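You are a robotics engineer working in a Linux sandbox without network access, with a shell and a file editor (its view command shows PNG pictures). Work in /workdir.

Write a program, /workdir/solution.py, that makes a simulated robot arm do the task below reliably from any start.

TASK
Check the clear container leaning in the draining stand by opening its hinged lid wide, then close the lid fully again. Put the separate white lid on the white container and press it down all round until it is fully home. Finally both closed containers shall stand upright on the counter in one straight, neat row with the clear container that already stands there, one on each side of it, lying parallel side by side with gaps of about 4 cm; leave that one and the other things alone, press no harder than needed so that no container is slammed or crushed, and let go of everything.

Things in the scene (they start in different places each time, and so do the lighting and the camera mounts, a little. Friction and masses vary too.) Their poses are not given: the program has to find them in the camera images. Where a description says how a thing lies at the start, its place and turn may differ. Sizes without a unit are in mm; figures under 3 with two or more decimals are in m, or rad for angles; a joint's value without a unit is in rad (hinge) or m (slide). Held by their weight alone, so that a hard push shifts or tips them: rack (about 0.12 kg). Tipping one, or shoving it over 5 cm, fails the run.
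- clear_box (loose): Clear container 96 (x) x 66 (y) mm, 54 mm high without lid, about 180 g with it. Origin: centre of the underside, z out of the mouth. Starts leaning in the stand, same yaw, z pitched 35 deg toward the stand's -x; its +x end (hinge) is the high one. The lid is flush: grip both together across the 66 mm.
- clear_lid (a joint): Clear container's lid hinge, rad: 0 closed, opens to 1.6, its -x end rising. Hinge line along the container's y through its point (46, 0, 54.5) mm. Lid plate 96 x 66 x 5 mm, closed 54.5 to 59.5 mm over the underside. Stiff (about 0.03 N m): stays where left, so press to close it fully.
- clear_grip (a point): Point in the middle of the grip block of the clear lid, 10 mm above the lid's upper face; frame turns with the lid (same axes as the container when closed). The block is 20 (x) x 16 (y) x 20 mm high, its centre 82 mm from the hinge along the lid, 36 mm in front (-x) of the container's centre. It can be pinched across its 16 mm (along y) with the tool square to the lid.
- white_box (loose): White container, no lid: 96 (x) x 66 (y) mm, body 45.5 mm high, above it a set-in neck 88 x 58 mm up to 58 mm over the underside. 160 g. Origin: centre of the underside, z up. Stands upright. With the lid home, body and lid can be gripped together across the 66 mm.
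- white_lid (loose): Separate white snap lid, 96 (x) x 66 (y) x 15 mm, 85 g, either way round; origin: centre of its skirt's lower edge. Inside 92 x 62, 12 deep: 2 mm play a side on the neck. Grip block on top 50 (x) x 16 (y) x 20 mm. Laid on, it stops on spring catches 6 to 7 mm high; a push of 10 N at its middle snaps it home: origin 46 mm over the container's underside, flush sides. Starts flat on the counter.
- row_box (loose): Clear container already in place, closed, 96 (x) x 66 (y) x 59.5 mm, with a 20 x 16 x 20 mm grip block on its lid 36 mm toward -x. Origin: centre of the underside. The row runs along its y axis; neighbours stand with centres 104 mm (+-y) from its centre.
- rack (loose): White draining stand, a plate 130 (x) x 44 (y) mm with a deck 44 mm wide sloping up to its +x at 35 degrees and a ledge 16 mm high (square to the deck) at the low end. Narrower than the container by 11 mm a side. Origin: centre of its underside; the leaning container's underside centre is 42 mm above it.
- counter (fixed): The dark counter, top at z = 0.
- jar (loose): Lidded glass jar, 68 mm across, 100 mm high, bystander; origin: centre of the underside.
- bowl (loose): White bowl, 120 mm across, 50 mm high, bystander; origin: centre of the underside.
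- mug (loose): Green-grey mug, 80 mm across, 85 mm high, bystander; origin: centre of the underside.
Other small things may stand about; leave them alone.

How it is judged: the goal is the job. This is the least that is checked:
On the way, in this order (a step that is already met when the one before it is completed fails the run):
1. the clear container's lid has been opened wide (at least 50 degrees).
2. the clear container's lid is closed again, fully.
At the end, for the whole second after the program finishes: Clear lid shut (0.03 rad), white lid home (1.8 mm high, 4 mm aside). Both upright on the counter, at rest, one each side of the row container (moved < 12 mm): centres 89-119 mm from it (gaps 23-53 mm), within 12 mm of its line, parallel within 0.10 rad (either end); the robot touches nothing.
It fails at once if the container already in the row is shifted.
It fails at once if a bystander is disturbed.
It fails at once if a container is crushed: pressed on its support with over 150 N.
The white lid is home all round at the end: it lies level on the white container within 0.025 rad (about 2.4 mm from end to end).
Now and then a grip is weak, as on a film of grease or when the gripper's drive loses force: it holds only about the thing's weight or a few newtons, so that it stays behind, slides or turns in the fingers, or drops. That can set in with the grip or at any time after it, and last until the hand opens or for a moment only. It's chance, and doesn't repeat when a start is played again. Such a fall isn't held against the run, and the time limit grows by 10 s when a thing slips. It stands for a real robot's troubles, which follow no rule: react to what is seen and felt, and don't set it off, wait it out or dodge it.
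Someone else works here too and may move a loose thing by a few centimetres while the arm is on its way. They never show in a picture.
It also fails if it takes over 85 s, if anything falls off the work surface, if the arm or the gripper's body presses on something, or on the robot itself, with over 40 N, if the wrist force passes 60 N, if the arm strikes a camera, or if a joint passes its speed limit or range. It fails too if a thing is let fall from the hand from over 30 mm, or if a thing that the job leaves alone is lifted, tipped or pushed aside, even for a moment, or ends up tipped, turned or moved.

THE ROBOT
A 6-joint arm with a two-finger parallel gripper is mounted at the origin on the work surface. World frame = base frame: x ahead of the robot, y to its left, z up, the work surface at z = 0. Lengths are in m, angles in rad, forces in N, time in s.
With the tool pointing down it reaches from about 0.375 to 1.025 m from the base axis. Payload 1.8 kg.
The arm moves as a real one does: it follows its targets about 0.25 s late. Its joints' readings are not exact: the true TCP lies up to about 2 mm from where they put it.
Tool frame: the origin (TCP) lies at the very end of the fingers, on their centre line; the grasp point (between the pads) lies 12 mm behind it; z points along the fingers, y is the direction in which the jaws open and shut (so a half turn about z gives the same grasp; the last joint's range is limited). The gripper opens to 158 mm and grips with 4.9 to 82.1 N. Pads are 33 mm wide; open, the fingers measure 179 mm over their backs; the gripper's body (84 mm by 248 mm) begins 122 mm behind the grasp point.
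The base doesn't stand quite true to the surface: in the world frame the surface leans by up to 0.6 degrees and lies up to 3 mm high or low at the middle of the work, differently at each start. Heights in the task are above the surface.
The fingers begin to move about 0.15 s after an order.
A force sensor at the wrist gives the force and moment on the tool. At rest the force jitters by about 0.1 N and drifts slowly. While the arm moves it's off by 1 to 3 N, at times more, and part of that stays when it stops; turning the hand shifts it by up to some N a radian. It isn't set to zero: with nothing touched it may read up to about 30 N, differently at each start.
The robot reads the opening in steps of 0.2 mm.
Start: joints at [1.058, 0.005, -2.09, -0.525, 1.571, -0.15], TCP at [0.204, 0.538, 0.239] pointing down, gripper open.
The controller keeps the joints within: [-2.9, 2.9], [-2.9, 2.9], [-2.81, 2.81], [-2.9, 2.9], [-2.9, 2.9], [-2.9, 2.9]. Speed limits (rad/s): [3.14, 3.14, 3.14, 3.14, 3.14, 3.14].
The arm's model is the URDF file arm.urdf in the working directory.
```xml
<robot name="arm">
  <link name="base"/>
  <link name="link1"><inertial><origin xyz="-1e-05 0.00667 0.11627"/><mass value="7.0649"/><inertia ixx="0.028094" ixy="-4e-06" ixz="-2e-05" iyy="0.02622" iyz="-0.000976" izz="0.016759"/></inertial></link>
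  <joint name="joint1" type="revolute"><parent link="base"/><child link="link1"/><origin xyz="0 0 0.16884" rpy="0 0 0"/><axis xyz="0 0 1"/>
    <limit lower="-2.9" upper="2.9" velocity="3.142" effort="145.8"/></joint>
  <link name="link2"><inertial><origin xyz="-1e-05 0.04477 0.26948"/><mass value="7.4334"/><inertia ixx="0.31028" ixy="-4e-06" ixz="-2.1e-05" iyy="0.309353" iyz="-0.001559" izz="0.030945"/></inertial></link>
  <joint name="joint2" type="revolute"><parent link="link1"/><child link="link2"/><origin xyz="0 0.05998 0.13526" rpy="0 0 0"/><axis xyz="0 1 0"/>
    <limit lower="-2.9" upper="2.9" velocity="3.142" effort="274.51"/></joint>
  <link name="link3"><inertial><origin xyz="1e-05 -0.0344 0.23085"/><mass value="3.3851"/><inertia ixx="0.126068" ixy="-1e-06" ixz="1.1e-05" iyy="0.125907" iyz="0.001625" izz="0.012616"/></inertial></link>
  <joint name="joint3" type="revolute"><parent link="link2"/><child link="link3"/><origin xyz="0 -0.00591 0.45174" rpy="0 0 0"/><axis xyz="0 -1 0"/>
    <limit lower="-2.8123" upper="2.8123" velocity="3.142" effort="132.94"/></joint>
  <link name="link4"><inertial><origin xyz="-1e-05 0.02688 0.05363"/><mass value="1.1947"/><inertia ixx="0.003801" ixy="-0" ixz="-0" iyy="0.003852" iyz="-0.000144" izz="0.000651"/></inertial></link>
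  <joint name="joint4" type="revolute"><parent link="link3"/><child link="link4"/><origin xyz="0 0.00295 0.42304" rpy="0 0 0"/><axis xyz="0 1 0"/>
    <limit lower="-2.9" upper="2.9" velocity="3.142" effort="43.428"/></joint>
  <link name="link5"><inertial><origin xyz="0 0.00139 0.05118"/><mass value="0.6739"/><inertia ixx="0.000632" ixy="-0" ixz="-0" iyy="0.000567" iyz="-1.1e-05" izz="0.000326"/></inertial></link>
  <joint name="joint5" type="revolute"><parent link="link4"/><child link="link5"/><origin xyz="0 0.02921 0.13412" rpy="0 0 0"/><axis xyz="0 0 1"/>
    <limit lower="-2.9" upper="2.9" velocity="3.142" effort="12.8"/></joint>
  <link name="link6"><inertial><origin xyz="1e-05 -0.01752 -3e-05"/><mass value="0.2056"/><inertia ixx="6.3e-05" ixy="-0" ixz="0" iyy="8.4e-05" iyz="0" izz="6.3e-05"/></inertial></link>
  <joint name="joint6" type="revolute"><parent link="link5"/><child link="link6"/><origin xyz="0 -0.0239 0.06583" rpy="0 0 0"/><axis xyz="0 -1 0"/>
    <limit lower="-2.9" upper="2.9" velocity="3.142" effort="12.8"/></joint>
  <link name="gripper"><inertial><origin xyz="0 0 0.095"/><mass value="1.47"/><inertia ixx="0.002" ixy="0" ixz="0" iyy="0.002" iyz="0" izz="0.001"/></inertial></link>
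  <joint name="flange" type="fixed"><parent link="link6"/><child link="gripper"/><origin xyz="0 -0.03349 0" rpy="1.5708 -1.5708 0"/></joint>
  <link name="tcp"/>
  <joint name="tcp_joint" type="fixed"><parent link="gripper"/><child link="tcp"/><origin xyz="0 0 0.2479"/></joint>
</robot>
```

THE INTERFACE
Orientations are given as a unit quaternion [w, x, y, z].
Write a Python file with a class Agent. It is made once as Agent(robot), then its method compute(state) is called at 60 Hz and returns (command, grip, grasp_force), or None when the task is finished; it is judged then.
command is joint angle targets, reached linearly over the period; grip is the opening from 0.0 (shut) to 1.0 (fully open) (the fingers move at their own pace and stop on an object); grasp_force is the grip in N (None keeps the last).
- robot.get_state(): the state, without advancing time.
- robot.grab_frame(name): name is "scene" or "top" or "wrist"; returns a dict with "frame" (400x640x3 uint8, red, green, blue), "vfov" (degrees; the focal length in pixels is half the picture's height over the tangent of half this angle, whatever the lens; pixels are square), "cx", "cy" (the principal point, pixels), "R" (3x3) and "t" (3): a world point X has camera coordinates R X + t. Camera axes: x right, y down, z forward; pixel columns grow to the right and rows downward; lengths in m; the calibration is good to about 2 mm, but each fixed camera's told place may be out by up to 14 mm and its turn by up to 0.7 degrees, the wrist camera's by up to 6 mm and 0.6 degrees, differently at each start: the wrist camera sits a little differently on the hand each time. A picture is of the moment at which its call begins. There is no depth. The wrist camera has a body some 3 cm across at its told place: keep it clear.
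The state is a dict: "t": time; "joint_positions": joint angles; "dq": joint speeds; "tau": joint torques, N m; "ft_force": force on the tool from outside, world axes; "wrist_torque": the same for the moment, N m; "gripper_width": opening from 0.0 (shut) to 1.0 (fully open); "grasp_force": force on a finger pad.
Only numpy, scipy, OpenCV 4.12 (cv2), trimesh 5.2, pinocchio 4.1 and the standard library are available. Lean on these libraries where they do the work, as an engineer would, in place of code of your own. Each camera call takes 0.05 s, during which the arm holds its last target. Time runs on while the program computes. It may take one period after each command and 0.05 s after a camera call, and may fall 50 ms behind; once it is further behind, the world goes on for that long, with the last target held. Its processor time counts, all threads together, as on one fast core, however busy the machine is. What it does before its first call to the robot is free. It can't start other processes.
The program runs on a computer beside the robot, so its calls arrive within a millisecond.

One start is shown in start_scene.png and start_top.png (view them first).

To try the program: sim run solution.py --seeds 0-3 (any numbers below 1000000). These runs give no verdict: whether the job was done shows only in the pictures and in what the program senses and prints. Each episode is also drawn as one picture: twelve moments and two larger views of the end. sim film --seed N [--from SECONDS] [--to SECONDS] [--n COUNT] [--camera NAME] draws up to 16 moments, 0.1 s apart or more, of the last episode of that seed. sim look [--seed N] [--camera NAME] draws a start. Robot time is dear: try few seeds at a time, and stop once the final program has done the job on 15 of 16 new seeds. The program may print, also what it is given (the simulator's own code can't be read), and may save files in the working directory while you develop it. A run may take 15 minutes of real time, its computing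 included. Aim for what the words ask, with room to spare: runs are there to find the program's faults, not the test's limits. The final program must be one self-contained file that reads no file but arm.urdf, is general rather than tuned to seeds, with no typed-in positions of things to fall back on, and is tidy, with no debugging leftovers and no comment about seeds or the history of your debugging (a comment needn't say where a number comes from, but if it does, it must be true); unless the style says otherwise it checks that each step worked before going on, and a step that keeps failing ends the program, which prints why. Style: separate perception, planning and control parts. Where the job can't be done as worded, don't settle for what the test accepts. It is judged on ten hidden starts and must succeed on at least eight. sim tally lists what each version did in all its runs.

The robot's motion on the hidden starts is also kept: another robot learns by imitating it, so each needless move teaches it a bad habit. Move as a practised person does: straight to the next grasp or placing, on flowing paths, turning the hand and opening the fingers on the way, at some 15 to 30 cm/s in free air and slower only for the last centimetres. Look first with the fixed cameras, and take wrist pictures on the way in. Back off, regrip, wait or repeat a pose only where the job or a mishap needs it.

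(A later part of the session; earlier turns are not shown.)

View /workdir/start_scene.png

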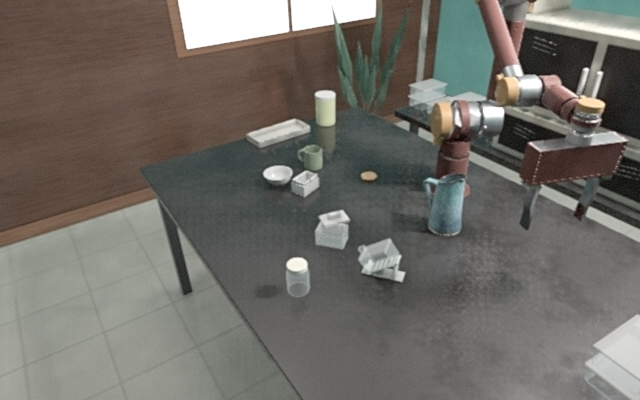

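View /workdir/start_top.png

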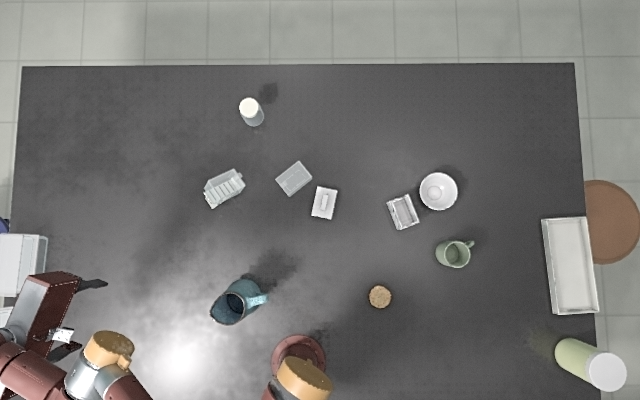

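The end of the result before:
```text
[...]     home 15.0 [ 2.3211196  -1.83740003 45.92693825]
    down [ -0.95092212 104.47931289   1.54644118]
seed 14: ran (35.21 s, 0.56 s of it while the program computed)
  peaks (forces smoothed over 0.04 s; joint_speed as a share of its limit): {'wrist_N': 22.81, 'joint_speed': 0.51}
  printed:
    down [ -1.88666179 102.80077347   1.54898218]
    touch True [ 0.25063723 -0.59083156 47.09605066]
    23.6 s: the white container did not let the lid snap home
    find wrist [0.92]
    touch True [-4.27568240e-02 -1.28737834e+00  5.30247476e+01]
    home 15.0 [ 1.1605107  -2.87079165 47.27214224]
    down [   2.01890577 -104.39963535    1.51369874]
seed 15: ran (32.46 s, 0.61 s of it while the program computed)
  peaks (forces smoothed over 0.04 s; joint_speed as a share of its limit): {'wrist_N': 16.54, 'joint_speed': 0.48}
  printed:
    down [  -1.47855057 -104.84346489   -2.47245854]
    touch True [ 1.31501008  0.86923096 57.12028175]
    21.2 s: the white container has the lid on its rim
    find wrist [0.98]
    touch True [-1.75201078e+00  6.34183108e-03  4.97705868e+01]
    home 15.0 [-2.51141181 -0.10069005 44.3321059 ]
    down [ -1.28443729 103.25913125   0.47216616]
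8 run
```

```bash
cd /workdir; python3 dev/rep.py 8 obs 16 20.5 | grep white; python3 dev/rep.py 8 ticks 19 20.6 5;  echo; python3 dev/rep.py 15 obs 16 21.2 | grep white; python3 dev/rep.py 15 ticks 19.7 21.3 5; echo;  python3 dev/rep.py 14 ticks 19.5 29 8; python3 dev/rep.py 11 obs 22 30 | grep white; python3 dev/rep.py 11 ticks 24.5 27 5
```

```text
20 16.1 wrist white lid  True sup 1.00 seen 0.72 sur 1 [-0.5 -0.8  0.2] [-1.   0.8  0. ]
21 16.5 wrist white lid  True sup 1.00 seen 0.74 sur 0 [-0.1 -0.3 -0.1] [-0.1 -0.   0.5]
22 16.8 wrist white lid  True sup 0.97 seen 0.88 sur 0 [0.1 0.1 0.1] [-0.   0.6  0.4]
23 17.1 wrist white lid  True sup 0.87 seen 0.63 sur 0 [0.1 0.  0.1] [0.2 0.1 0.7]
24 18.4 wrist white lid HELD None sup 0.88 seen 0.67 sur 1 [ 0.4 -0.  -0.2] [-0.1 -0.7  0.7]
25 18.7 wrist white lid HELD None sup 0.85 seen 0.67 sur 1 [ 0.1 -0.  -0.1] [ 0.1 -1.2 -0.5]
26 19.1 wrist white lid HELD None sup 0.83 seen 0.64 sur 0 [ 0.  -0.  -0.1] [ 0.1  0.6 -0.3]
27 19.4 wrist white lid HELD None sup 0.92 seen 0.50 sur 0 [-0.   0.  -0.1] [ 0.1 -1.5  0. ]
28 19.9 wrist white lid HELD None sup 0.90 seen 0.23 sur 0 [0. 0. 0.] [ 0. -0.  0.]
28 19.9 wrist white container  True sup 0.93 seen 0.24 sur 8 [ 0.4 -0.2 -0. ] [0.3 0.5 0.3]
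19.01 [ 488.  -206.3  104.3] -0.61 0.01 err [-1.2  1.6 -1.4] F [0. 0. 0.] w 16.0 g 39.9 close_white/travel/_travel
19.14 [ 472.8 -177.3  105.3] -0.58 0.01 err [-0.2  1.  -0.4] F [-0.6 -1.1 -0.8] w 16.0 g 39.9 close_white/travel/_travel
19.23 [ 463.5 -159.4  105.9] -0.56 0.00 err [0.4 1.1 0.3] F [-0.   1.1 -0.9] w 16.0 g 39.9 close_white/travel/_travel
19.31 [ 454.8 -144.2  106.2] -0.55 0.00 err [0.6 0.2 0.7] F [ 0.2 -0.6 -1. ] w 16.0 g 39.9 close_white/travel/_travel
19.44 [ 442.7 -121.9  106.2] -0.52 0.00 err [1.1 0.  1.1] F [-0.7  0.3 -0.4] w 16.0 g 39.9 close_white/travel/_travel
19.52 [ 436.8 -110.2  104.7] -0.51 0.00 err [1.6 0.3 1. ] F [ 0.4  0.3 -0.3] w 16.0 g 39.9 close_white/travel/_travel
19.61 [ 431.5 -101.3  100.9] -0.50 0.00 err [ 1.   0.8 -0.1] F [-0.8  1.4 -0.6] w 16.0 g 39.9 close_white/travel/_travel
19.69 [427.8 -96.   96.4] -0.50 0.00 err [ 0.3  1.  -0.7] F [-1.7  1.1 -0.1] w 16.0 g 39.9 close_white/travel/_travel
19.77 [426.5 -94.3  91.5] -0.49 0.00 err [ 0.3  0.5 -1.3] F [-0.4 -0.9 -1.2] w 16.0 g 39.9 close_white/travel/_travel
19.86 [425.9 -93.9  87. ] -0.49 0.01 err [ 0.1  0.3 -1.8] F [-0.2 -0.2 -1.2] w 16.0 g 39.9 close_white/travel/_travel
19.99 [425.3 -93.7  82.5] -0.49 0.01 err [-0.2  0.2 -1.7] F [-0.4 -0.  -1.7] w 16.0 g 39.9 close_white/press
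20.07 [425.2 -93.7  81.9] -0.49 0.01 err [-0.3  0.1 -1.3] F [-0.7 -0.3 -1.2] w 16.0 g 39.9 close_white/press
20.16 [426.1 -94.1  81.8] -0.49 0.00 err [ 0.5 -0.2 -0.2] F [-0.2 -0.5 -0.6] w 16.0 g 39.9 close_white/press
20.24 [426.1 -94.   80.3] -0.49 0.00 err [ 0.3  0.  -0.3] F [ 0.3 -0.5 -1.3] w 16.0 g 39.9 close_white/press
20.32 [426.  -94.1  78.9] -0.49 0.00 err [ 0.   0.  -0.4] F [-0.  -1.3 -0.9] w 16.0 g 39.9 close_white/press
20.41 [426.1 -94.1  77.7] -0.49 0.00 err [ 0.1  0.1 -0.3] F [-0.8 -0.9  0.6] w 16.0 g 40.0 close_white/press
20.49 [427.4 -94.4  77.5] -0.49 0.00 err [ 1.4 -0.2  0.7] F [-1.2 -0.3  4.8] w 16.0 g 40.0 close_white/press
20.57 [428.2 -94.7  77.2] -0.49 -0.00 err [ 2.2 -0.5  1.4] F [-1.2 -0.2  7.9] w 16.0 g 40.0 recover/settle/finish

20 16.1 wrist white container  True sup 0.99 seen 0.73 sur 5 [0.5 0.4 0. ] [ 3.   0.1 -0.4]
20 16.1 wrist white lid  True sup 0.80 seen 0.67 sur 5 [-0.4 -0.2  0.3] [-0.9  1.4 -0.7]
21 16.4 wrist white container  True sup 1.00 seen 0.46 sur 4 [ 0.2  0.3 -0. ] [2.3 0.6 0.1]
21 16.4 wrist white lid  True sup 0.88 seen 0.84 sur 3 [-0.3 -0.1  0.2] [-0.6  1.4 -2.2]
22 16.7 wrist white lid  True sup 0.91 seen 0.88 sur 5 [-0.1 -0.5 -0.5] [ 0.6  0.2 -0.6]
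23 17.1 wrist white lid  True sup 0.89 seen 0.68 sur 8 [ 0.1 -0.3 -0.6] [ 0.9 -0.2  0.9]
24 18.4 wrist white lid HELD None sup 0.82 seen 0.68 sur 6 [ 0.6 -0.2  1. ] [-0.6 -2.8 -0. ]
25 18.9 wrist white lid HELD None sup 0.95 seen 0.69 sur 6 [ 0.1 -0.1  0.5] [-0.3 -6.2  0. ]
25 18.9 wrist white container  False sup 0.42 seen 0.64 sur 11 [0. 0. 0.] [ 0.  0. -0.]
26 19.3 wrist white lid HELD None sup 0.98 seen 0.70 sur 3 [ 0.  -0.   0.3] [-0.1 -3.   0.1]
26 19.3 wrist white container  False sup 0.30 seen 0.83 sur 10 [0. 0. 0.] [ 0. -0. -0.]
27 19.7 wrist white lid HELD None sup 0.99 seen 0.40 sur 1 [ 0.  -0.   0.1] [-0.  -0.1 -0.1]
27 19.7 wrist white container  True sup 0.98 seen 0.62 sur 0 [-4.8  5.7 -0.2] [-5.2 -1.6 27.9]
28 20.0 wrist white lid HELD None sup 0.97 seen 0.50 sur 0 [ 0.  -0.   0.1] [ 0.   0.8 -0.1]
28 20.0 wrist white container  True sup 0.88 seen 0.19 sur 0 [-0.1 -0.1  0. ] [-0.  -0.  -1.3]
29 20.3 wrist white lid HELD None sup 0.96 seen 0.27 sur 0 [0. 0. 0.] [ 0.  0. -0.]
29 20.3 wrist white container  True sup 0.84 seen 0.22 sur 1 [-0.1 -0.5  0.1] [-0.1  0.1 -0.1]
30 20.6 wrist white lid HELD None sup 0.96 seen 0.24 sur 0 [0. 0. 0.] [ 0.  0. -0.]
30 20.6 wrist white container  True sup 0.84 seen 0.22 sur 1 [ 0.  -0.5  0.1] [-0.1  0.   0.4]
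19.72 [431.1  80.3 118.3] -0.19 0.00 err [-0.8  0.1 -0.9] F [0. 0. 0.] w 15.7 g 40.0 close_white/travel/_travel
19.80 [432.1  92.5 112.9] -0.17 -0.00 err [-0.6  0.4 -1.1] F [-0.4  0.3 -0.1] w 15.7 g 40.0 close_white/travel/_travel
19.88 [432.5 102.  108.4] -0.14 -0.00 err [-0.2  0.3 -1.2] F [-1.  -0.4 -1.6] w 15.7 g 40.0 close_white/travel/_travel
19.97 [433.  109.4 106.7] -0.13 -0.01 err [ 1.   0.6 -0.2] F [ 0.5 -0.4 -0.1] w 15.7 g 40.0 close_white/travel/_travel/look
20.10 [430.2 115.5 105.7] -0.11 -0.01 err [ 0.2  0.8 -0.1] F [ 0.3  0.4 -0.2] w 15.7 g 40.0 close_white/travel/_travel
20.18 [428.9 116.9 105. ] -0.10 -0.01 err [-0.2  0.6  0.1] F [-1.  -1.1 -0. ] w 15.7 g 40.0 close_white/travel/_travel
20.27 [429.8 117.4 103.6] -0.10 -0.01 err [1.1 0.4 1. ] F [ 0.1 -0.7  0.5] w 15.7 g 40.0 close_white/travel/_travel
20.40 [429.  117.3  96.7] -0.10 -0.01 err [0.5 0.1 0. ] F [ 0.4 -1.  -0.4] w 15.7 g 40.0 close_white/travel/_travel
20.48 [428.3 117.3  91.8] -0.10 -0.01 err [-0.1  0.1 -0.7] F [-0.1 -1.1 -0.2] w 15.7 g 40.0 close_white/travel/_travel
20.57 [428.1 117.2  87.8] -0.10 -0.01 err [-0.3  0.3 -1. ] F [-0.3 -1.6 -0.5] w 15.7 g 40.0 close_white/travel/_travel
20.70 [427.7 117.2  83.8] -0.10 -0.01 err [-0.6  0.4 -1.1] F [-0.6 -1.  -0.6] w 15.7 g 40.0 close_white/press
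20.78 [428.2 117.2  83.6] -0.10 -0.01 err [-0.1  0.5 -0.2] F [-0.3 -1.4 -0.1] w 15.7 g 40.0 close_white/press
20.87 [428.8 117.1  82.9] -0.10 -0.01 err [0.5 0.6 0.3] F [-0.2 -1.4  0.1] w 15.7 g 40.0 close_white/press
20.95 [428.2 117.2  81.2] -0.10 -0.01 err [-0.   0.9 -0. ] F [-0.7 -1.1 -0.3] w 15.7 g 40.0 close_white/press
21.03 [428.1 117.2  79.8] -0.10 -0.01 err [-0.2  0.9 -0.1] F [-0.2 -1.  -0.5] w 15.7 g 40.0 close_white/press
21.12 [428.2 117.1  78.6] -0.10 -0.01 err [-0.1  0.9 -0.1] F [-0.1 -1.2 -0.6] w 15.7 g 40.0 close_white/press
21.20 [428.9 117.   77.9] -0.10 -0.01 err [0.6 0.8 0.5] F [-1.3 -1.4  5.4] w 15.7 g 40.0 close_white/press
21.28 [430.3 116.9  77.7] -0.10 -0.01 err [2.  0.7 1.5] F [-2.2 -1.3 11.5] w 15.7 g 40.0 recover/settle/finish

19.51 [ 362.6 -316.5   42.4] -1.49 -0.00 err [-2.4 -0.6 -0.7] F [0. 0. 0.] w 16.0 g 39.9 close_white/travel/_travel
19.64 [ 368.  -309.5   64.9] -1.52 -0.01 err [-1.6 -2.3  1.4] F [-0.3 -0.2  1.7] w 16.0 g 39.9 close_white/travel/_travel/look
19.82 [ 381.6 -285.    92.6] -1.59 -0.01 err [ 0.3 -1.6  2.5] F [0.6 1.1 1.4] w 16.0 g 39.9 close_white/travel/_travel
19.96 [ 394.4 -259.9  102.8] -1.66 -0.01 err [ 1.3 -0.9  2.1] F [0.9 1.  2.2] w 16.0 g 39.9 close_white/travel/_travel
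20.09 [ 408.6 -231.2  103.9] -1.74 -0.01 err [ 1.8 -0.6  0.7] F [0.9 1.4 0.8] w 16.0 g 39.9 close_white/travel/_travel
20.27 [ 428.2 -187.3  102.8] -1.86 -0.00 err [ 0.7  0.8 -0.8] F [1.6 1.4 1.4] w 16.0 g 39.9 close_white/travel/_travel
20.41 [ 441.8 -155.7  101.8] -1.95 -0.00 err [-0.8  1.2 -1.7] F [0.9 1.8 0.7] w 16.0 g 39.9 close_white/travel/_travel
20.59 [ 461.2 -114.6  102.2] -2.07 -0.00 err [-1.   1.2 -1.3] F [1.9 2.7 1.1] w 16.0 g 39.9 close_white/travel/_travel
20.73 [473.5 -89.4 102.6] -2.14 -0.00 err [-0.8  0.6 -0.8] F [1.2 2.2 1. ] w 16.0 g 39.9 close_white/travel/_travel
20.91 [486.7 -61.8 101.1] -2.22 -0.01 err [-0.5  0.5 -0.5] F [1.7 1.9 0.2] w 16.0 g 39.9 close_white/travel/_travel
21.04 [492.1 -50.9  96.3] -2.26 -0.01 err [-0.1 -0.3 -0.2] F [1.9 1.9 1.3] w 16.0 g 39.9 close_white/travel/_travel
21.18 [494.5 -48.5  90.3] -2.27 -0.01 err [ 0.8 -1.9  0.4] F [1.2 1.  1.4] w 16.0 g 39.9 close_white/travel/_travel
21.36 [493.4 -47.   82.3] -2.27 -0.01 err [-0.4 -1.2 -0.8] F [1.1 1.3 0.3] w 16.0 g 39.9 close_white/press
21.49 [494.3 -46.4  81.8] -2.27 -0.01 err [ 0.5 -0.6  0.3] F [1.3 1.2 1.4] w 16.0 g 39.9 close_white/press
21.62 [493.8 -46.1  79.5] -2.27 -0.01 err [ 0.2 -0.2  0. ] F [0.9 1.7 0.7] w 16.0 g 39.9 close_white/press
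21.76 [493.5 -46.1  77.2] -2.27 -0.01 err [ 0.1 -0.1 -0.1] F [1.2 1.3 1.2] w 16.0 g 17.4 close_white/press
21.89 [493.5 -46.   75.2] -2.27 -0.01 err [ 0.1 -0.  -0.1] F [1.3 1.1 1. ] w 16.0 g 15.5 close_white/press
22.02 [493.5 -46.   73.2] -2.27 -0.01 err [ 0.1 -0.  -0.1] F [1.  1.4 1.1] w 16.0 g 15.5 close_white/press
22.16 [493.9 -45.9  71.5] -2.27 -0.01 err [0.5 0.1 0.2] F [0.9 1.3 2. ] w 16.0 g 15.5 close_white/press
22.29 [493.9 -46.   69.6] -2.27 -0.01 err [0.5 0.  0.2] F [1.3 1.3 2. ] w 16.0 g 15.5 close_white/press
22.43 [493.8 -46.   68. ] -2.27 -0.01 err [0.4 0.  0.2] F [0.6 1.7 3.1] w 16.0 g 15.5 close_white/press
22.56 [493.7 -46.1  66.7] -2.27 -0.01 err [ 0.4 -0.1  0.2] F [1.  1.4 3.2] w 16.0 g 15.5 close_white/press
22.69 [493.8 -46.1  65.8] -2.27 -0.01 err [ 0.4 -0.1  0.3] F [0.2 1.5 6.1] w 16.0 g 16.3 close_white/press
22.82 [494.5 -46.5  65.6] -2.27 -0.01 err [ 1.1 -0.4  0.9] F [-0.1  1.7  8.8] w 16.0 g 15.7 close_white/press
22.96 [495.5 -46.2  65.4] -2.27 -0.01 err [ 2.2 -0.2  1.7] F [-2.   3.5 13.5] w 16.0 g 16.1 close_white/press
23.09 [496.6 -46.2  65.3] -2.27 -0.00 err [ 3.2 -0.2  2.5] F [-2.3  3.9 16.3] w 16.0 g 16.0 close_white/press
23.23 [497.1 -46.3  65.2] -2.27 -0.00 err [ 3.8 -0.2  3. ] F [-2.6  4.  17.9] w 16.0 g 15.9 close_white/press
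23.36 [497.9 -46.2  65.1] -2.27 -0.00 err [ 4.5 -0.2  3.7] F [-2.7  4.6 21.6] w 16.0 g 16.2 close_white/press
23.49 [498.7 -46.3  65. ] -2.27 -0.00 err [ 5.3 -0.2  4.3] F [-3.4  5.2 23.8] w 16.0 g 16.2 close_white/press
23.62 [499.2 -46.3  65. ] -2.27 0.00 err [ 5.9 -0.3  4.8] F [-3.4  5.5 25.1] w 16.0 g 16.1 close_white/press
23.76 [496.6 -47.8  62.4] -2.27 -0.01 err [ 3.2 -1.7  2.4] F [ 2.6 -0.7  2.8] w 16.0 g 9.5 recover/settle/finish
23.89 [491.3 -46.   62.6] -2.27 -0.01 err [-2.1  0.  -2.3] F [1.8 0.3 0.2] w 16.0 g 15.4 recover/settle/finish
24.02 [488.9 -45.   75.7] -2.27 -0.01 err [-4.8  1.1 -3. ] F [ 0.5  1.2 -0.4] w 15.7 g 40.0 recover/settle/finish
24.16 [492.4 -45.9  98.8] -2.27 -0.01 err [-1.7  0.2  0.2] F [ 0.2  0.5 -0.3] w 15.7 g 40.0 recover/settle/finish
24.29 [498.1 -41.6 121.5] -2.27 -0.01 err [0.2 0.3 1.9] F [-0.1  0.9  1.6] w 15.7 g 40.0 recover/settle/finish
24.43 [509.7 -29.7 139.6] -2.27 -0.01 err [1.9 0.5 2.3] F [0.5 0.8 2.9] w 15.7 g 40.0 recover/settle/finish
24.56 [524.4 -12.6 148.4] -2.27 -0.01 err [2.5 0.8 1.6] F [1.3 2.1 2.8] w 15.7 g 40.0 recover/settle/finish
24.69 [539.3   6.  148.4] -2.27 -0.01 err [ 2.3  1.3 -0.7] F [1.  1.5 0.7] w 15.7 g 40.0 recover/settle/finish
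24.82 [551.7  21.5 148.2] -2.27 -0.01 err [ 2.   1.5 -1.3] F [1.5 2.  0.6] w 15.7 g 40.0 recover/settle/finish
25.01 [557.6  30.1 148.6] -2.27 -0.01 err [ 0.5  0.9 -0.9] F [1.5 1.8 1.1] w 15.7 g 40.0 close_white/travel/_travel
25.14 [556.2  29.6 149.1] -2.27 -0.01 err [ 1.1  2.2 -0.3] F [2.3 1.8 1.5] w 15.7 g 40.0 close_white/travel/_travel
25.32 [540.   13.1 143.4] -2.27 -0.01 err [-1.2  1.  -0.2] F [1.8 1.8 1.3] w 15.7 g 40.0 close_white/travel/_travel
25.46 [524.9  -4.5 134.5] -2.27 -0.01 err [-1.8 -0.6 -0.2] F [1.6 0.9 0.9] w 15.7 g 40.0 close_white/travel/_travel
25.64 [504.8 -27.4 119.1] -2.28 -0.01 err [-1.  -1.1  0.1] F [-0.2  1.   0.4] w 15.7 g 40.0 close_white/travel/_travel
25.77 [494.3 -39.1 107.8] -2.28 -0.01 err [-0.1 -1.   0.2] F [-0.2  1.   0.6] w 15.7 g 40.0 close_white/travel/_travel
25.91 [490.9 -42.9  97. ] -2.27 -0.01 err [ 1.1 -0.2 -0.2] F [1.2 1.4 0.6] w 15.7 g 40.0 close_white/travel/_travel
26.09 [489.1 -42.9  87.6] -2.27 -0.01 err [ 0.3  0.7 -1.3] F [0.7 0.9 0. ] w 15.7 g 40.0 close_white/press
26.23 [490.  -43.2  87.2] -2.27 -0.01 err [1.3 0.3 0.3] F [1.7 1.7 1.6] w 15.7 g 40.0 close_white/press
26.36 [489.  -43.4  84.6] -2.27 -0.01 err [ 0.4  0.1 -0.2] F [1.2 1.  0.9] w 15.7 g 40.0 close_white/press
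26.49 [488.9 -43.6  82.7] -2.27 -0.01 err [ 0.3 -0.  -0.1] F [1.  0.9 1. ] w 15.7 g 40.0 close_white/press
26.62 [488.7 -43.5  80.6] -2.27 -0.01 err [ 0.2  0.  -0.2] F [1.6 1.5 1.2] w 15.7 g 40.0 close_white/press
26.76 [488.7 -43.6  78.7] -2.27 -0.01 err [ 0.1 -0.  -0.2] F [0.7 1.3 1.5] w 15.7 g 40.0 close_white/press
26.89 [489.3 -44.4  77.6] -2.27 -0.02 err [ 0.7 -0.8  0.6] F [-1.5  0.9  6.7] w 15.7 g 40.0 close_white/press
27.02 [490.  -44.5  77.1] -2.27 -0.01 err [ 1.4 -1.   1.2] F [-0.6  0.9  7.9] w 15.7 g 40.0 close_white/press
27.16 [489.6 -44.6  75.5] -2.27 -0.02 err [ 1.  -1.1  0.8] F [ 1.7 -0.2  4.3] w 15.7 g 40.0 close_white/press
27.29 [487.8 -43.4  72.5] -2.27 -0.02 err [-0.8  0.2 -0.7] F [1.9 1.3 2. ] w 15.7 g 40.0 close_white/press
27.43 [489.  -43.7  71.8] -2.27 -0.01 err [ 0.5 -0.2  0.3] F [-0.5  2.3  9.1] w 15.7 g 40.0 close_white/press
27.56 [490.9 -44.4  71.8] -2.27 -0.01 err [ 2.3 -0.8  1.9] F [-2.9  2.5 16.3] w 15.7 g 40.0 close_white/press
27.69 [491.7 -44.6  71.7] -2.27 -0.01 err [ 3.2 -1.   2.7] F [-3.5  2.4 18.6] w 15.7 g 40.0 close_white/release/release/wait
27.82 [491.5 -44.6  71.8] -2.27 -0.01 err [ 2.9 -1.   1.4] F [2.6 0.5 6.2] w 15.7 g 40.0 close_white/release/release/wait
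27.96 [488.6 -43.8  70.7] -2.27 -0.01 err [ 0.  -0.2 -1. ] F [1.9 1.2 1.9] w 19.4 g 0.6 close_white/release/release/open
28.09 [486.8 -43.2  72.1] -2.27 -0.02 err [-1.7  0.3 -1.8] F [1.2 0.4 1.9] w 21.5 g 0.0 close_white/release/release/open
28.23 [487.  -43.2  74.3] -2.27 -0.02 err [-1.5  0.3 -1.1] F [0.9 1.2 1.8] w 44.8 g 0.0 close_white/release/release/open
28.36 [487.9 -43.4  75.1] -2.27 -0.01 err [-0.7  0.1 -0.6] F [0.7 1.2 2.1] w 81.8 g 0.0 close_white/release/release/open
28.54 [488.3 -43.5  75.4] -2.27 -0.01 err [-0.2  0.1 -0.3] F [1.  1.4 1.7] w 89.9 g 0.0 put_in_row/approach/finish
28.68 [489.9 -43.5  73.5] -2.27 -0.01 err [1.3 0.2 1.6] F [1.  1.9 2.5] w 89.9 g 0.0 put_in_row/approach/finish
28.81 [489.1 -44.3  62.6] -2.28 -0.01 err [ 0.6 -0.3 -0.2] F [0.9 1.  2.3] w 89.9 g 0.0 put_in_row/approach/finish
28.94 [486.9 -44.4  48.7] -2.28 -0.01 err [-1.5 -0.  -2.4] F [0.8 1.4 1.7] w 89.9 g 0.0 put_in_row/approach/finish
30 23.3 wrist white container  True sup 0.93 seen 1.00 sur 10 [ 2.2 -0.6  0. ] [ 1.8  0.7 -2.2]
31 25.0 wrist white container HELD None sup 0.96 seen 0.70 sur 16 [-0.7 -0.  -1.2] [ -0.6 -21.8  -0.7]
32 25.3 wrist white container HELD None sup 0.98 seen 0.70 sur 4 [ 0.  -0.  -0.5] [-0.3 -3.5 -0.6]
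33 25.6 wrist white container HELD None sup 0.95 seen 0.70 sur 2 [ 0.1  0.  -0.3] [-0.3 -0.3 -0.3]
34 25.9 wrist white container HELD None sup 0.94 seen 0.70 sur 2 [ 0.1  0.  -0.2] [-0.2 -0.3 -0.2]
35 27.5 wrist white container  True sup 0.93 seen 1.01 sur 14 [0.1 0.1 0.4] [ 3.1 -3.7 -5.5]
24.51 [478.  -81.   29.6] -1.08 0.01 err [-1.4  0.8 -0.9] F [0. 0. 0.] w 65.9 g 30.0 put_in_row/travel/_travel
24.59 [477.  -81.   30.1] -1.08 0.01 err [-2.3  0.9 -2.2] F [ 0.2 -0.  -4.5] w 65.9 g 30.0 put_in_row/travel/_travel
24.68 [477.3 -80.6  34.7] -1.08 0.01 err [-2.1  1.3 -1.9] F [-1.   0.8 -5.3] w 65.9 g 30.0 put_in_row/travel/_travel
24.76 [481.1 -82.4  44.1] -1.08 0.00 err [ 1.5 -0.5  1.5] F [-0.  -0.7 -2.9] w 65.9 g 30.0 put_in_row/travel/_travel
24.84 [484.6 -83.3  52.8] -1.10 0.00 err [ 4.3 -0.9  4.3] F [-0.1 -0.3 -2.7] w 65.9 g 30.0 put_in_row/travel/_travel
24.93 [487.4 -84.5  58. ] -1.13 -0.00 err [ 5.3 -1.3  5.3] F [-0.3 -0.5 -2.1] w 65.9 g 30.0 put_in_row/travel/_travel
25.06 [489.8 -85.8  57.5] -1.24 0.00 err [2.8 0.  2.7] F [-0.5  0.5 -3.8] w 65.9 g 30.0 put_in_row/travel/_travel
25.14 [492.7 -87.8  56.6] -1.32 0.00 err [1.8 0.  1.5] F [-0.7 -1.  -3.5] w 65.9 g 30.0 put_in_row/travel/_travel
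25.23 [496.8 -89.6  55.5] -1.42 0.00 err [1.1 0.6 0.4] F [ 0.5  0.4 -3.7] w 65.9 g 29.9 put_in_row/travel/_travel
25.36 [504.3 -94.1  54.4] -1.59 0.00 err [ 0.2  0.6 -0.5] F [-1.  -0.4 -4.1] w 65.9 g 29.9 put_in_row/travel/_travel
25.44 [509.6 -97.1  54. ] -1.71 -0.00 err [-0.   0.5 -0.8] F [-0.1 -0.1 -4.2] w 65.9 g 29.9 put_in_row/travel/_travel
25.52 [ 514.9 -100.1   53.7] -1.82 -0.01 err [-0.3  0.4 -0.9] F [-0.5 -0.3 -3. ] w 65.9 g 29.9 put_in_row/travel/_travel
25.66 [ 523.2 -105.3   53.5] -2.00 -0.01 err [-0.4 -0.  -0.7] F [ 0.6  0.3 -3.8] w 65.9 g 30.0 put_in_row/travel/_travel
25.74 [ 528.  -108.2   53.4] -2.10 -0.02 err [-0.3 -0.2 -0.5] F [ 0.8  0.4 -3.5] w 65.9 g 30.0 put_in_row/travel/_travel
25.82 [ 532.7 -110.7   53. ] -2.18 -0.02 err [ 0.3 -0.3  0.2] F [ 0.6  0.3 -2.8] w 65.9 g 30.0 put_in_row/travel/_travel
25.91 [ 535.9 -112.4   50.5] -2.25 -0.02 err [ 0.2 -0.2  0.1] F [ 1.3 -0.7 -3. ] w 65.9 g 30.0 put_in_row/travel/_travel/look
26.04 [ 537.7 -113.3   43. ] -2.32 -0.02 err [-1.5  0.7 -1.2] F [ 0.6 -0.1 -4.5] w 65.9 g 30.0 put_in_row/travel/_travel
26.12 [ 538.6 -114.    39.1] -2.33 -0.02 err [-1.3  0.4 -0.8] F [ 0.2 -0.1 -3.6] w 65.9 g 30.0 put_in_row/travel/_travel
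26.21 [ 539.3 -114.2   35.1] -2.34 -0.02 err [-0.9  0.2 -0.8] F [ 0.8 -0.1 -4.1] w 65.9 g 30.0 put_in_row/travel/_travel
26.29 [ 539.7 -114.6   31.9] -2.34 -0.02 err [-0.6 -0.2 -0.9] F [-2.  -1.1  0.2] w 65.9 g 30.0 put_in_row/press
26.38 [ 541.8 -115.    31.9] -2.34 -0.02 err [ 1.5 -0.7  0.8] F [ 0.5 -0.5  2.5] w 65.9 g 30.0 put_in_row/open
26.46 [ 541.8 -115.    31.8] -2.34 -0.02 err [ 1.6 -0.7  1.3] F [-0.5  0.1  3.4] w 65.9 g 30.0 put_in_row/open
26.54 [ 541.4 -115.6   31.6] -2.34 -0.02 err [ 1.1 -1.3  1.2] F [ 0.8 -1.1 -0.6] w 69.4 g 0.0 put_in_row/open
26.62 [ 540.8 -115.2   31.2] -2.34 -0.02 err [ 0.6 -1.   0.8] F [-0.  -0.2 -1.2] w 76.5 g 0.0 finish
26.71 [ 541.4 -115.6   31.7] -2.34 -0.02 err [ 1.2 -1.4  1.3] F [ 0.9 -0.5 -0.6] w 77.7 g 0.0 finish
26.79 [ 540.5 -115.    31.1] -2.34 -0.02 err [ 0.2 -0.7 -0.7] F [ 1.6  0.2 -1.7] w 77.9 g 0.0 finish
26.88 [ 538.  -114.6   34. ] -2.34 -0.03 err [-2.3 -0.3 -2.6] F [ 0.2 -0.1 -2.7] w 77.9 g 0.0 finish
26.96 [ 538.2 -114.1   43.3] -2.34 -0.03 err [-2.3  0.2 -1.7] F [ 0.5  0.7 -2.4] w 77.9 g 0.0 finish
```

```bash
cd /workdir; python3 dev/rep.py 15 pics 23 25 26 27 28 30; cp pics/m.png pics/m2.png; python3 dev/rep.py 11 pics 30 31 35; python3 -c "
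import cv2,numpy as np; cv2.imwrite('pics/m.png',np.vstack([cv2.imread('pics/m2.png'),cv2.imread('pics/m.png')]))"; python3 dev/rep.py 15 obs 0 17; python3 dev/rep.py 3 ticks 19.8 22.3 6
```

View /workdir/pics/m.png

```text
2 0.1 wrist clear container  True sup 0.80 seen 1.43 sur 1 [ 0.4 -3.5 -0. ] [-0.   1.   2.3]
2 0.1 wrist white container  True sup 0.94 seen 0.94 sur 1 [ 1.  -0.8  0.3] [ 0.3  1.  -3. ]
2 0.1 wrist white lid  True sup 0.95 seen 1.11 sur 2 [ 0.3  1.2 -0.2] [ 0.6 -0.3 -2.2]
2 0.1 wrist row container  True sup 0.98 seen 1.02 sur 0 [ 0.1  0.1 -0. ] [0.2 0.3 2.3]
3 1.2 wrist clear container  True sup 0.66 seen 1.16 sur 6 [-0.2  3.3  3.7] [2.9 3.2 0.7]
4 1.7 wrist clear container  False sup 0.49 seen 0.67 sur 18 [0. 0. 0.] [-0.  0. -0.]
5 2.1 wrist clear container  False sup 0.37 seen 0.48 sur 3 [0. 0. 0.] [-0.  0. -0.]
6 2.4 wrist clear container  True sup 0.85 seen 0.79 sur 16 [ 4.5 -4.6 -3.8] [-2.6 -4.4 -0. ]
7 2.7 wrist clear container  True sup 0.91 seen 1.21 sur 5 [ 0.4 -0.9 -1.2] [ 0.8 -1.  -2.3]
7 2.7 wrist white container  True sup 0.71 seen 0.46 sur 1 [-1.1 -0.1  0.1] [-1.2  0.4 -9.4]
8 3.1 wrist clear container  True sup 0.93 seen 1.34 sur 4 [-0.4  0.  -0.4] [ 1.3 -0.6 -2.4]
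8 3.1 wrist white container  True sup 1.00 seen 0.64 sur 3 [0.8 1.2 0.7] [-1.5  0.   3.5]
9 3.4 wrist clear container  True sup 0.95 seen 1.43 sur 4 [-0.4  0.  -0.1] [ 1.3  0.4 -1.6]
9 3.4 wrist white container  True sup 1.00 seen 0.61 sur 1 [0.2 0.3 0.2] [-1.  -0.8  0.2]
11 9.1 wrist clear container  True sup 0.91 seen 1.87 sur 9 [-3.1  2.3 -0.1] [-13.4   9.4  17.7]
12 10.7 wrist clear container HELD None sup 0.93 seen 0.76 sur 3 [-0.4  0.   0.5] [-2.4  1.1  2.1]
13 11.3 wrist clear container HELD None sup 0.93 seen 0.66 sur 2 [-0.1  0.   0.2] [-1.6  0.6  0.6]
13 11.3 wrist white container  True sup 0.87 seen 0.52 sur 1 [-0.  -0.2  0.2] [ 0.1  0.2 -0.3]
14 11.6 wrist clear container HELD None sup 0.93 seen 0.66 sur 1 [-0.   0.   0.1] [-1.2  0.8  0.2]
15 11.9 wrist clear container HELD None sup 0.94 seen 0.76 sur 1 [-0.   0.   0.1] [-1.2  0.3  0.1]
15 11.9 wrist white container  False sup 1.00 seen 1.26 sur 57 [0. 0. 0.] [0. 0. 0.]
15 11.9 wrist white container  False sup 1.00 seen 1.25 sur 24 [ 5.4 -1.3 -0.5] [ 1.9 -0.1 -8.4]
15 11.9 wrist row container  True sup 0.95 seen 0.51 sur 2 [ 0.3 -1.5  0. ] [-0.   0.5  0.1]
16 14.0 wrist clear container  True sup 0.96 seen 1.04 sur 0 [ 0.1  0.4 -0.2] [ 0.  -0.1  0.7]
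16 14.0 wrist white container  True sup 0.77 seen 0.74 sur 3 [ 2.7 -0.4  0.2] [ 2.4 -0.5  0.8]
16 14.0 wrist white lid  True sup 1.00 seen 0.29 sur 0 [-0.4 -0.3  0. ] [-0.   0.2  4.3]
16 14.0 wrist row container  True sup 0.96 seen 0.68 sur 1 [-0.1  0.2  0. ] [ 0.6 -0.6 -0. ]
17 14.6 wrist clear container  True sup 0.87 seen 0.90 sur 2 [-0.3 -0.2 -0. ] [-0.7 -0.6 -2.9]
17 14.6 wrist white container  True sup 0.71 seen 0.84 sur 2 [-0.1  0.4  0.1] [ 1.  -0.3 -3.7]
17 14.6 wrist white lid  True sup 0.93 seen 0.69 sur 3 [-0.3  1.2  0.3] [-0.4  0.8 -5.3]
17 14.6 wrist row container  True sup 0.95 seen 0.61 sur 4 [-0.5  0.2 -0.2] [ 0.   0.6 -3.4]
18 15.2 wrist clear container  True sup 0.76 seen 1.02 sur 6 [-0.1 -0.5  0.2] [ 0.4  0.  -1.2]
18 15.2 wrist white container  True sup 0.62 seen 1.02 sur 11 [ 1.1 -0.8 -0.2] [-0.4  0.1  0.5]
18 15.2 wrist row container  True sup 0.87 seen 0.82 sur 3 [-0.4  0.  -0.1] [ 1.3 -0.3 -3.2]
19 15.8 wrist clear container  True sup 0.63 seen 0.49 sur 13 [ 0.2 -1.2 -0.4] [-3.5 -0.4  0.3]
19 15.8 wrist white container  False sup 0.98 seen 0.99 sur 49 [0. 0. 0.] [ 0. -0.  0.]
19 15.8 wrist white container  True sup 0.99 seen 0.99 sur 9 [-5.7 -0.2 -0.1] [  2.5   3.3 -12.6]
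19 15.8 wrist white lid  True sup 0.73 seen 0.42 sur 3 [-0.3  0.8  0.5] [-0.4  0.2  2.8]
19 15.8 wrist row container  True sup 0.73 seen 1.00 sur 3 [ 0.1 -0.2 -0.3] [1.5 0.3 0.9]
20 16.1 wrist clear container  True sup 0.65 seen 0.53 sur 4 [ 0.2 -0.1 -0.2] [ 1.1  0.4 -0.8]
20 16.1 wrist white container  True sup 0.99 seen 0.73 sur 5 [0.5 0.4 0. ] [ 3.   0.1 -0.4]
20 16.1 wrist white lid  True sup 0.80 seen 0.67 sur 5 [-0.4 -0.2  0.3] [-0.9  1.4 -0.7]
20 16.1 wrist row container  True sup 0.75 seen 0.99 sur 7 [ 0.1 -0.3 -0.2] [ 1.2  0.4 -3.2]
21 16.4 wrist white container  True sup 1.00 seen 0.46 sur 4 [ 0.2  0.3 -0. ] [2.3 0.6 0.1]
21 16.4 wrist white lid  True sup 0.88 seen 0.84 sur 3 [-0.3 -0.1  0.2] [-0.6  1.4 -2.2]
21 16.4 wrist row container  True sup 0.72 seen 0.81 sur 5 [ 0.3 -0.1 -0. ] [ 0.1 -1.2  0.8]
22 16.7 wrist white lid  True sup 0.91 seen 0.88 sur 5 [-0.1 -0.5 -0.5] [ 0.6  0.2 -0.6]
22 16.7 wrist row container  True sup 0.65 seen 0.77 sur 3 [0.2 0.1 0. ] [ 0.1 -0.3  0.4]
19.81 [417.   77.4  78.8] -0.34 -0.02 err [ 0.2  0.  -0.1] F [0. 0. 0.] w 16.0 g 32.3 close_white/press
19.91 [416.9  77.4  77.2] -0.34 -0.02 err [ 0.1  0.  -0.2] F [-0.2  0.4  0.1] w 16.0 g 32.3 close_white/press
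20.01 [416.8  77.4  75.6] -0.34 -0.02 err [ 0.1  0.  -0.2] F [-0.3  0.5  0.2] w 16.0 g 32.3 close_white/press
20.11 [416.8  77.4  74.2] -0.34 -0.02 err [ 0.1  0.  -0.2] F [-0.5 -0.1 -0.5] w 16.0 g 32.3 close_white/press
20.21 [416.8  77.4  72.7] -0.34 -0.02 err [ 0.1  0.  -0.2] F [-0.7 -0.1  0. ] w 16.0 g 32.3 close_white/press
20.31 [416.8  77.5  71.2] -0.34 -0.02 err [ 0.   0.1 -0.2] F [-1.4  0.1  0.2] w 16.0 g 32.3 close_white/press
20.41 [417.5  77.5  70.2] -0.34 -0.03 err [0.7 0.1 0.4] F [-1.6  0.2  3.4] w 16.0 g 32.3 close_white/press
20.51 [418.   77.3  69.3] -0.34 -0.03 err [ 1.2 -0.1  0.7] F [-0.8 -0.1  3.8] w 16.0 g 32.3 close_white/press
20.61 [417.9  77.3  68.6] -0.34 -0.03 err [ 1.1 -0.   0.7] F [0.1 0.  3.9] w 16.0 g 32.3 close_white/press
20.71 [417.6  77.4  68.2] -0.34 -0.03 err [0.9 0.1 0.6] F [-0.1 -0.2  3.7] w 16.0 g 32.3 close_white/press
20.81 [417.1  77.5  67.5] -0.34 -0.02 err [0.3 0.2 0.2] F [-0.4  0.2  3. ] w 16.0 g 32.3 close_white/press
20.91 [415.9  77.6  65.9] -0.34 -0.02 err [-0.9  0.2 -0.6] F [-0.3  0.3  0.5] w 16.0 g 32.3 close_white/press
21.01 [416.   77.5  64.7] -0.34 -0.02 err [-0.8  0.1 -0.6] F [-1.4  0.1  3.2] w 16.0 g 32.3 close_white/press
21.11 [417.1  77.4  64. ] -0.34 -0.02 err [ 0.4 -0.   0.1] F [-1.1 -0.2  3.9] w 16.0 g 32.3 close_white/press
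21.21 [417.5  77.3  62.8] -0.34 -0.03 err [ 0.7 -0.1  0.3] F [-1.7 -0.4  6.8] w 16.0 g 33.8 close_white/press
21.31 [418.7  77.4  62.5] -0.34 -0.03 err [1.9 0.  1.3] F [-2.8 -0.3 11.3] w 16.0 g 33.0 close_white/press
21.41 [419.3  77.4  61.8] -0.34 -0.03 err [2.6 0.1 1.6] F [-0.  -0.6  8. ] w 16.0 g 31.8 close_white/press
21.51 [418.8  77.5  60.6] -0.34 -0.03 err [2.  0.1 1.2] F [ 1.2 -0.   4.2] w 16.0 g 31.8 close_white/press
21.61 [417.5  77.6  58.8] -0.34 -0.02 err [0.7 0.3 0.3] F [-0.3 -0.4  4.6] w 16.0 g 33.0 close_white/press
21.71 [418.7  77.7  58.7] -0.34 -0.03 err [1.9 0.3 1.3] F [-3.2 -0.8 14.6] w 16.0 g 33.7 close_white/press
21.81 [420.   77.8  58.6] -0.34 -0.03 err [3.3 0.5 2.3] F [-3.7 -0.8 18.4] w 16.0 g 32.9 close_white/release/release/wait
21.91 [420.4  77.8  58.6] -0.34 -0.03 err [3.7 0.4 2.5] F [-2.  -0.6 15.9] w 16.0 g 31.8 close_white/release/release/wait
22.01 [419.3  77.9  58.8] -0.34 -0.03 err [2.5 0.6 1.2] F [1.1 0.4 5.4] w 16.0 g 30.8 close_white/release/release/wait
22.11 [418.4  77.   58.7] -0.34 -0.03 err [ 1.6 -0.3  0.3] F [-1.2 -2.1  9.1] w 18.5 g 4.4 close_white/release/release/wait
22.21 [416.6  77.9  58.8] -0.34 -0.02 err [-0.1  0.5 -1.1] F [0.7 0.6 2.6] w 21.5 g 1.0 close_white/release/release/open
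```

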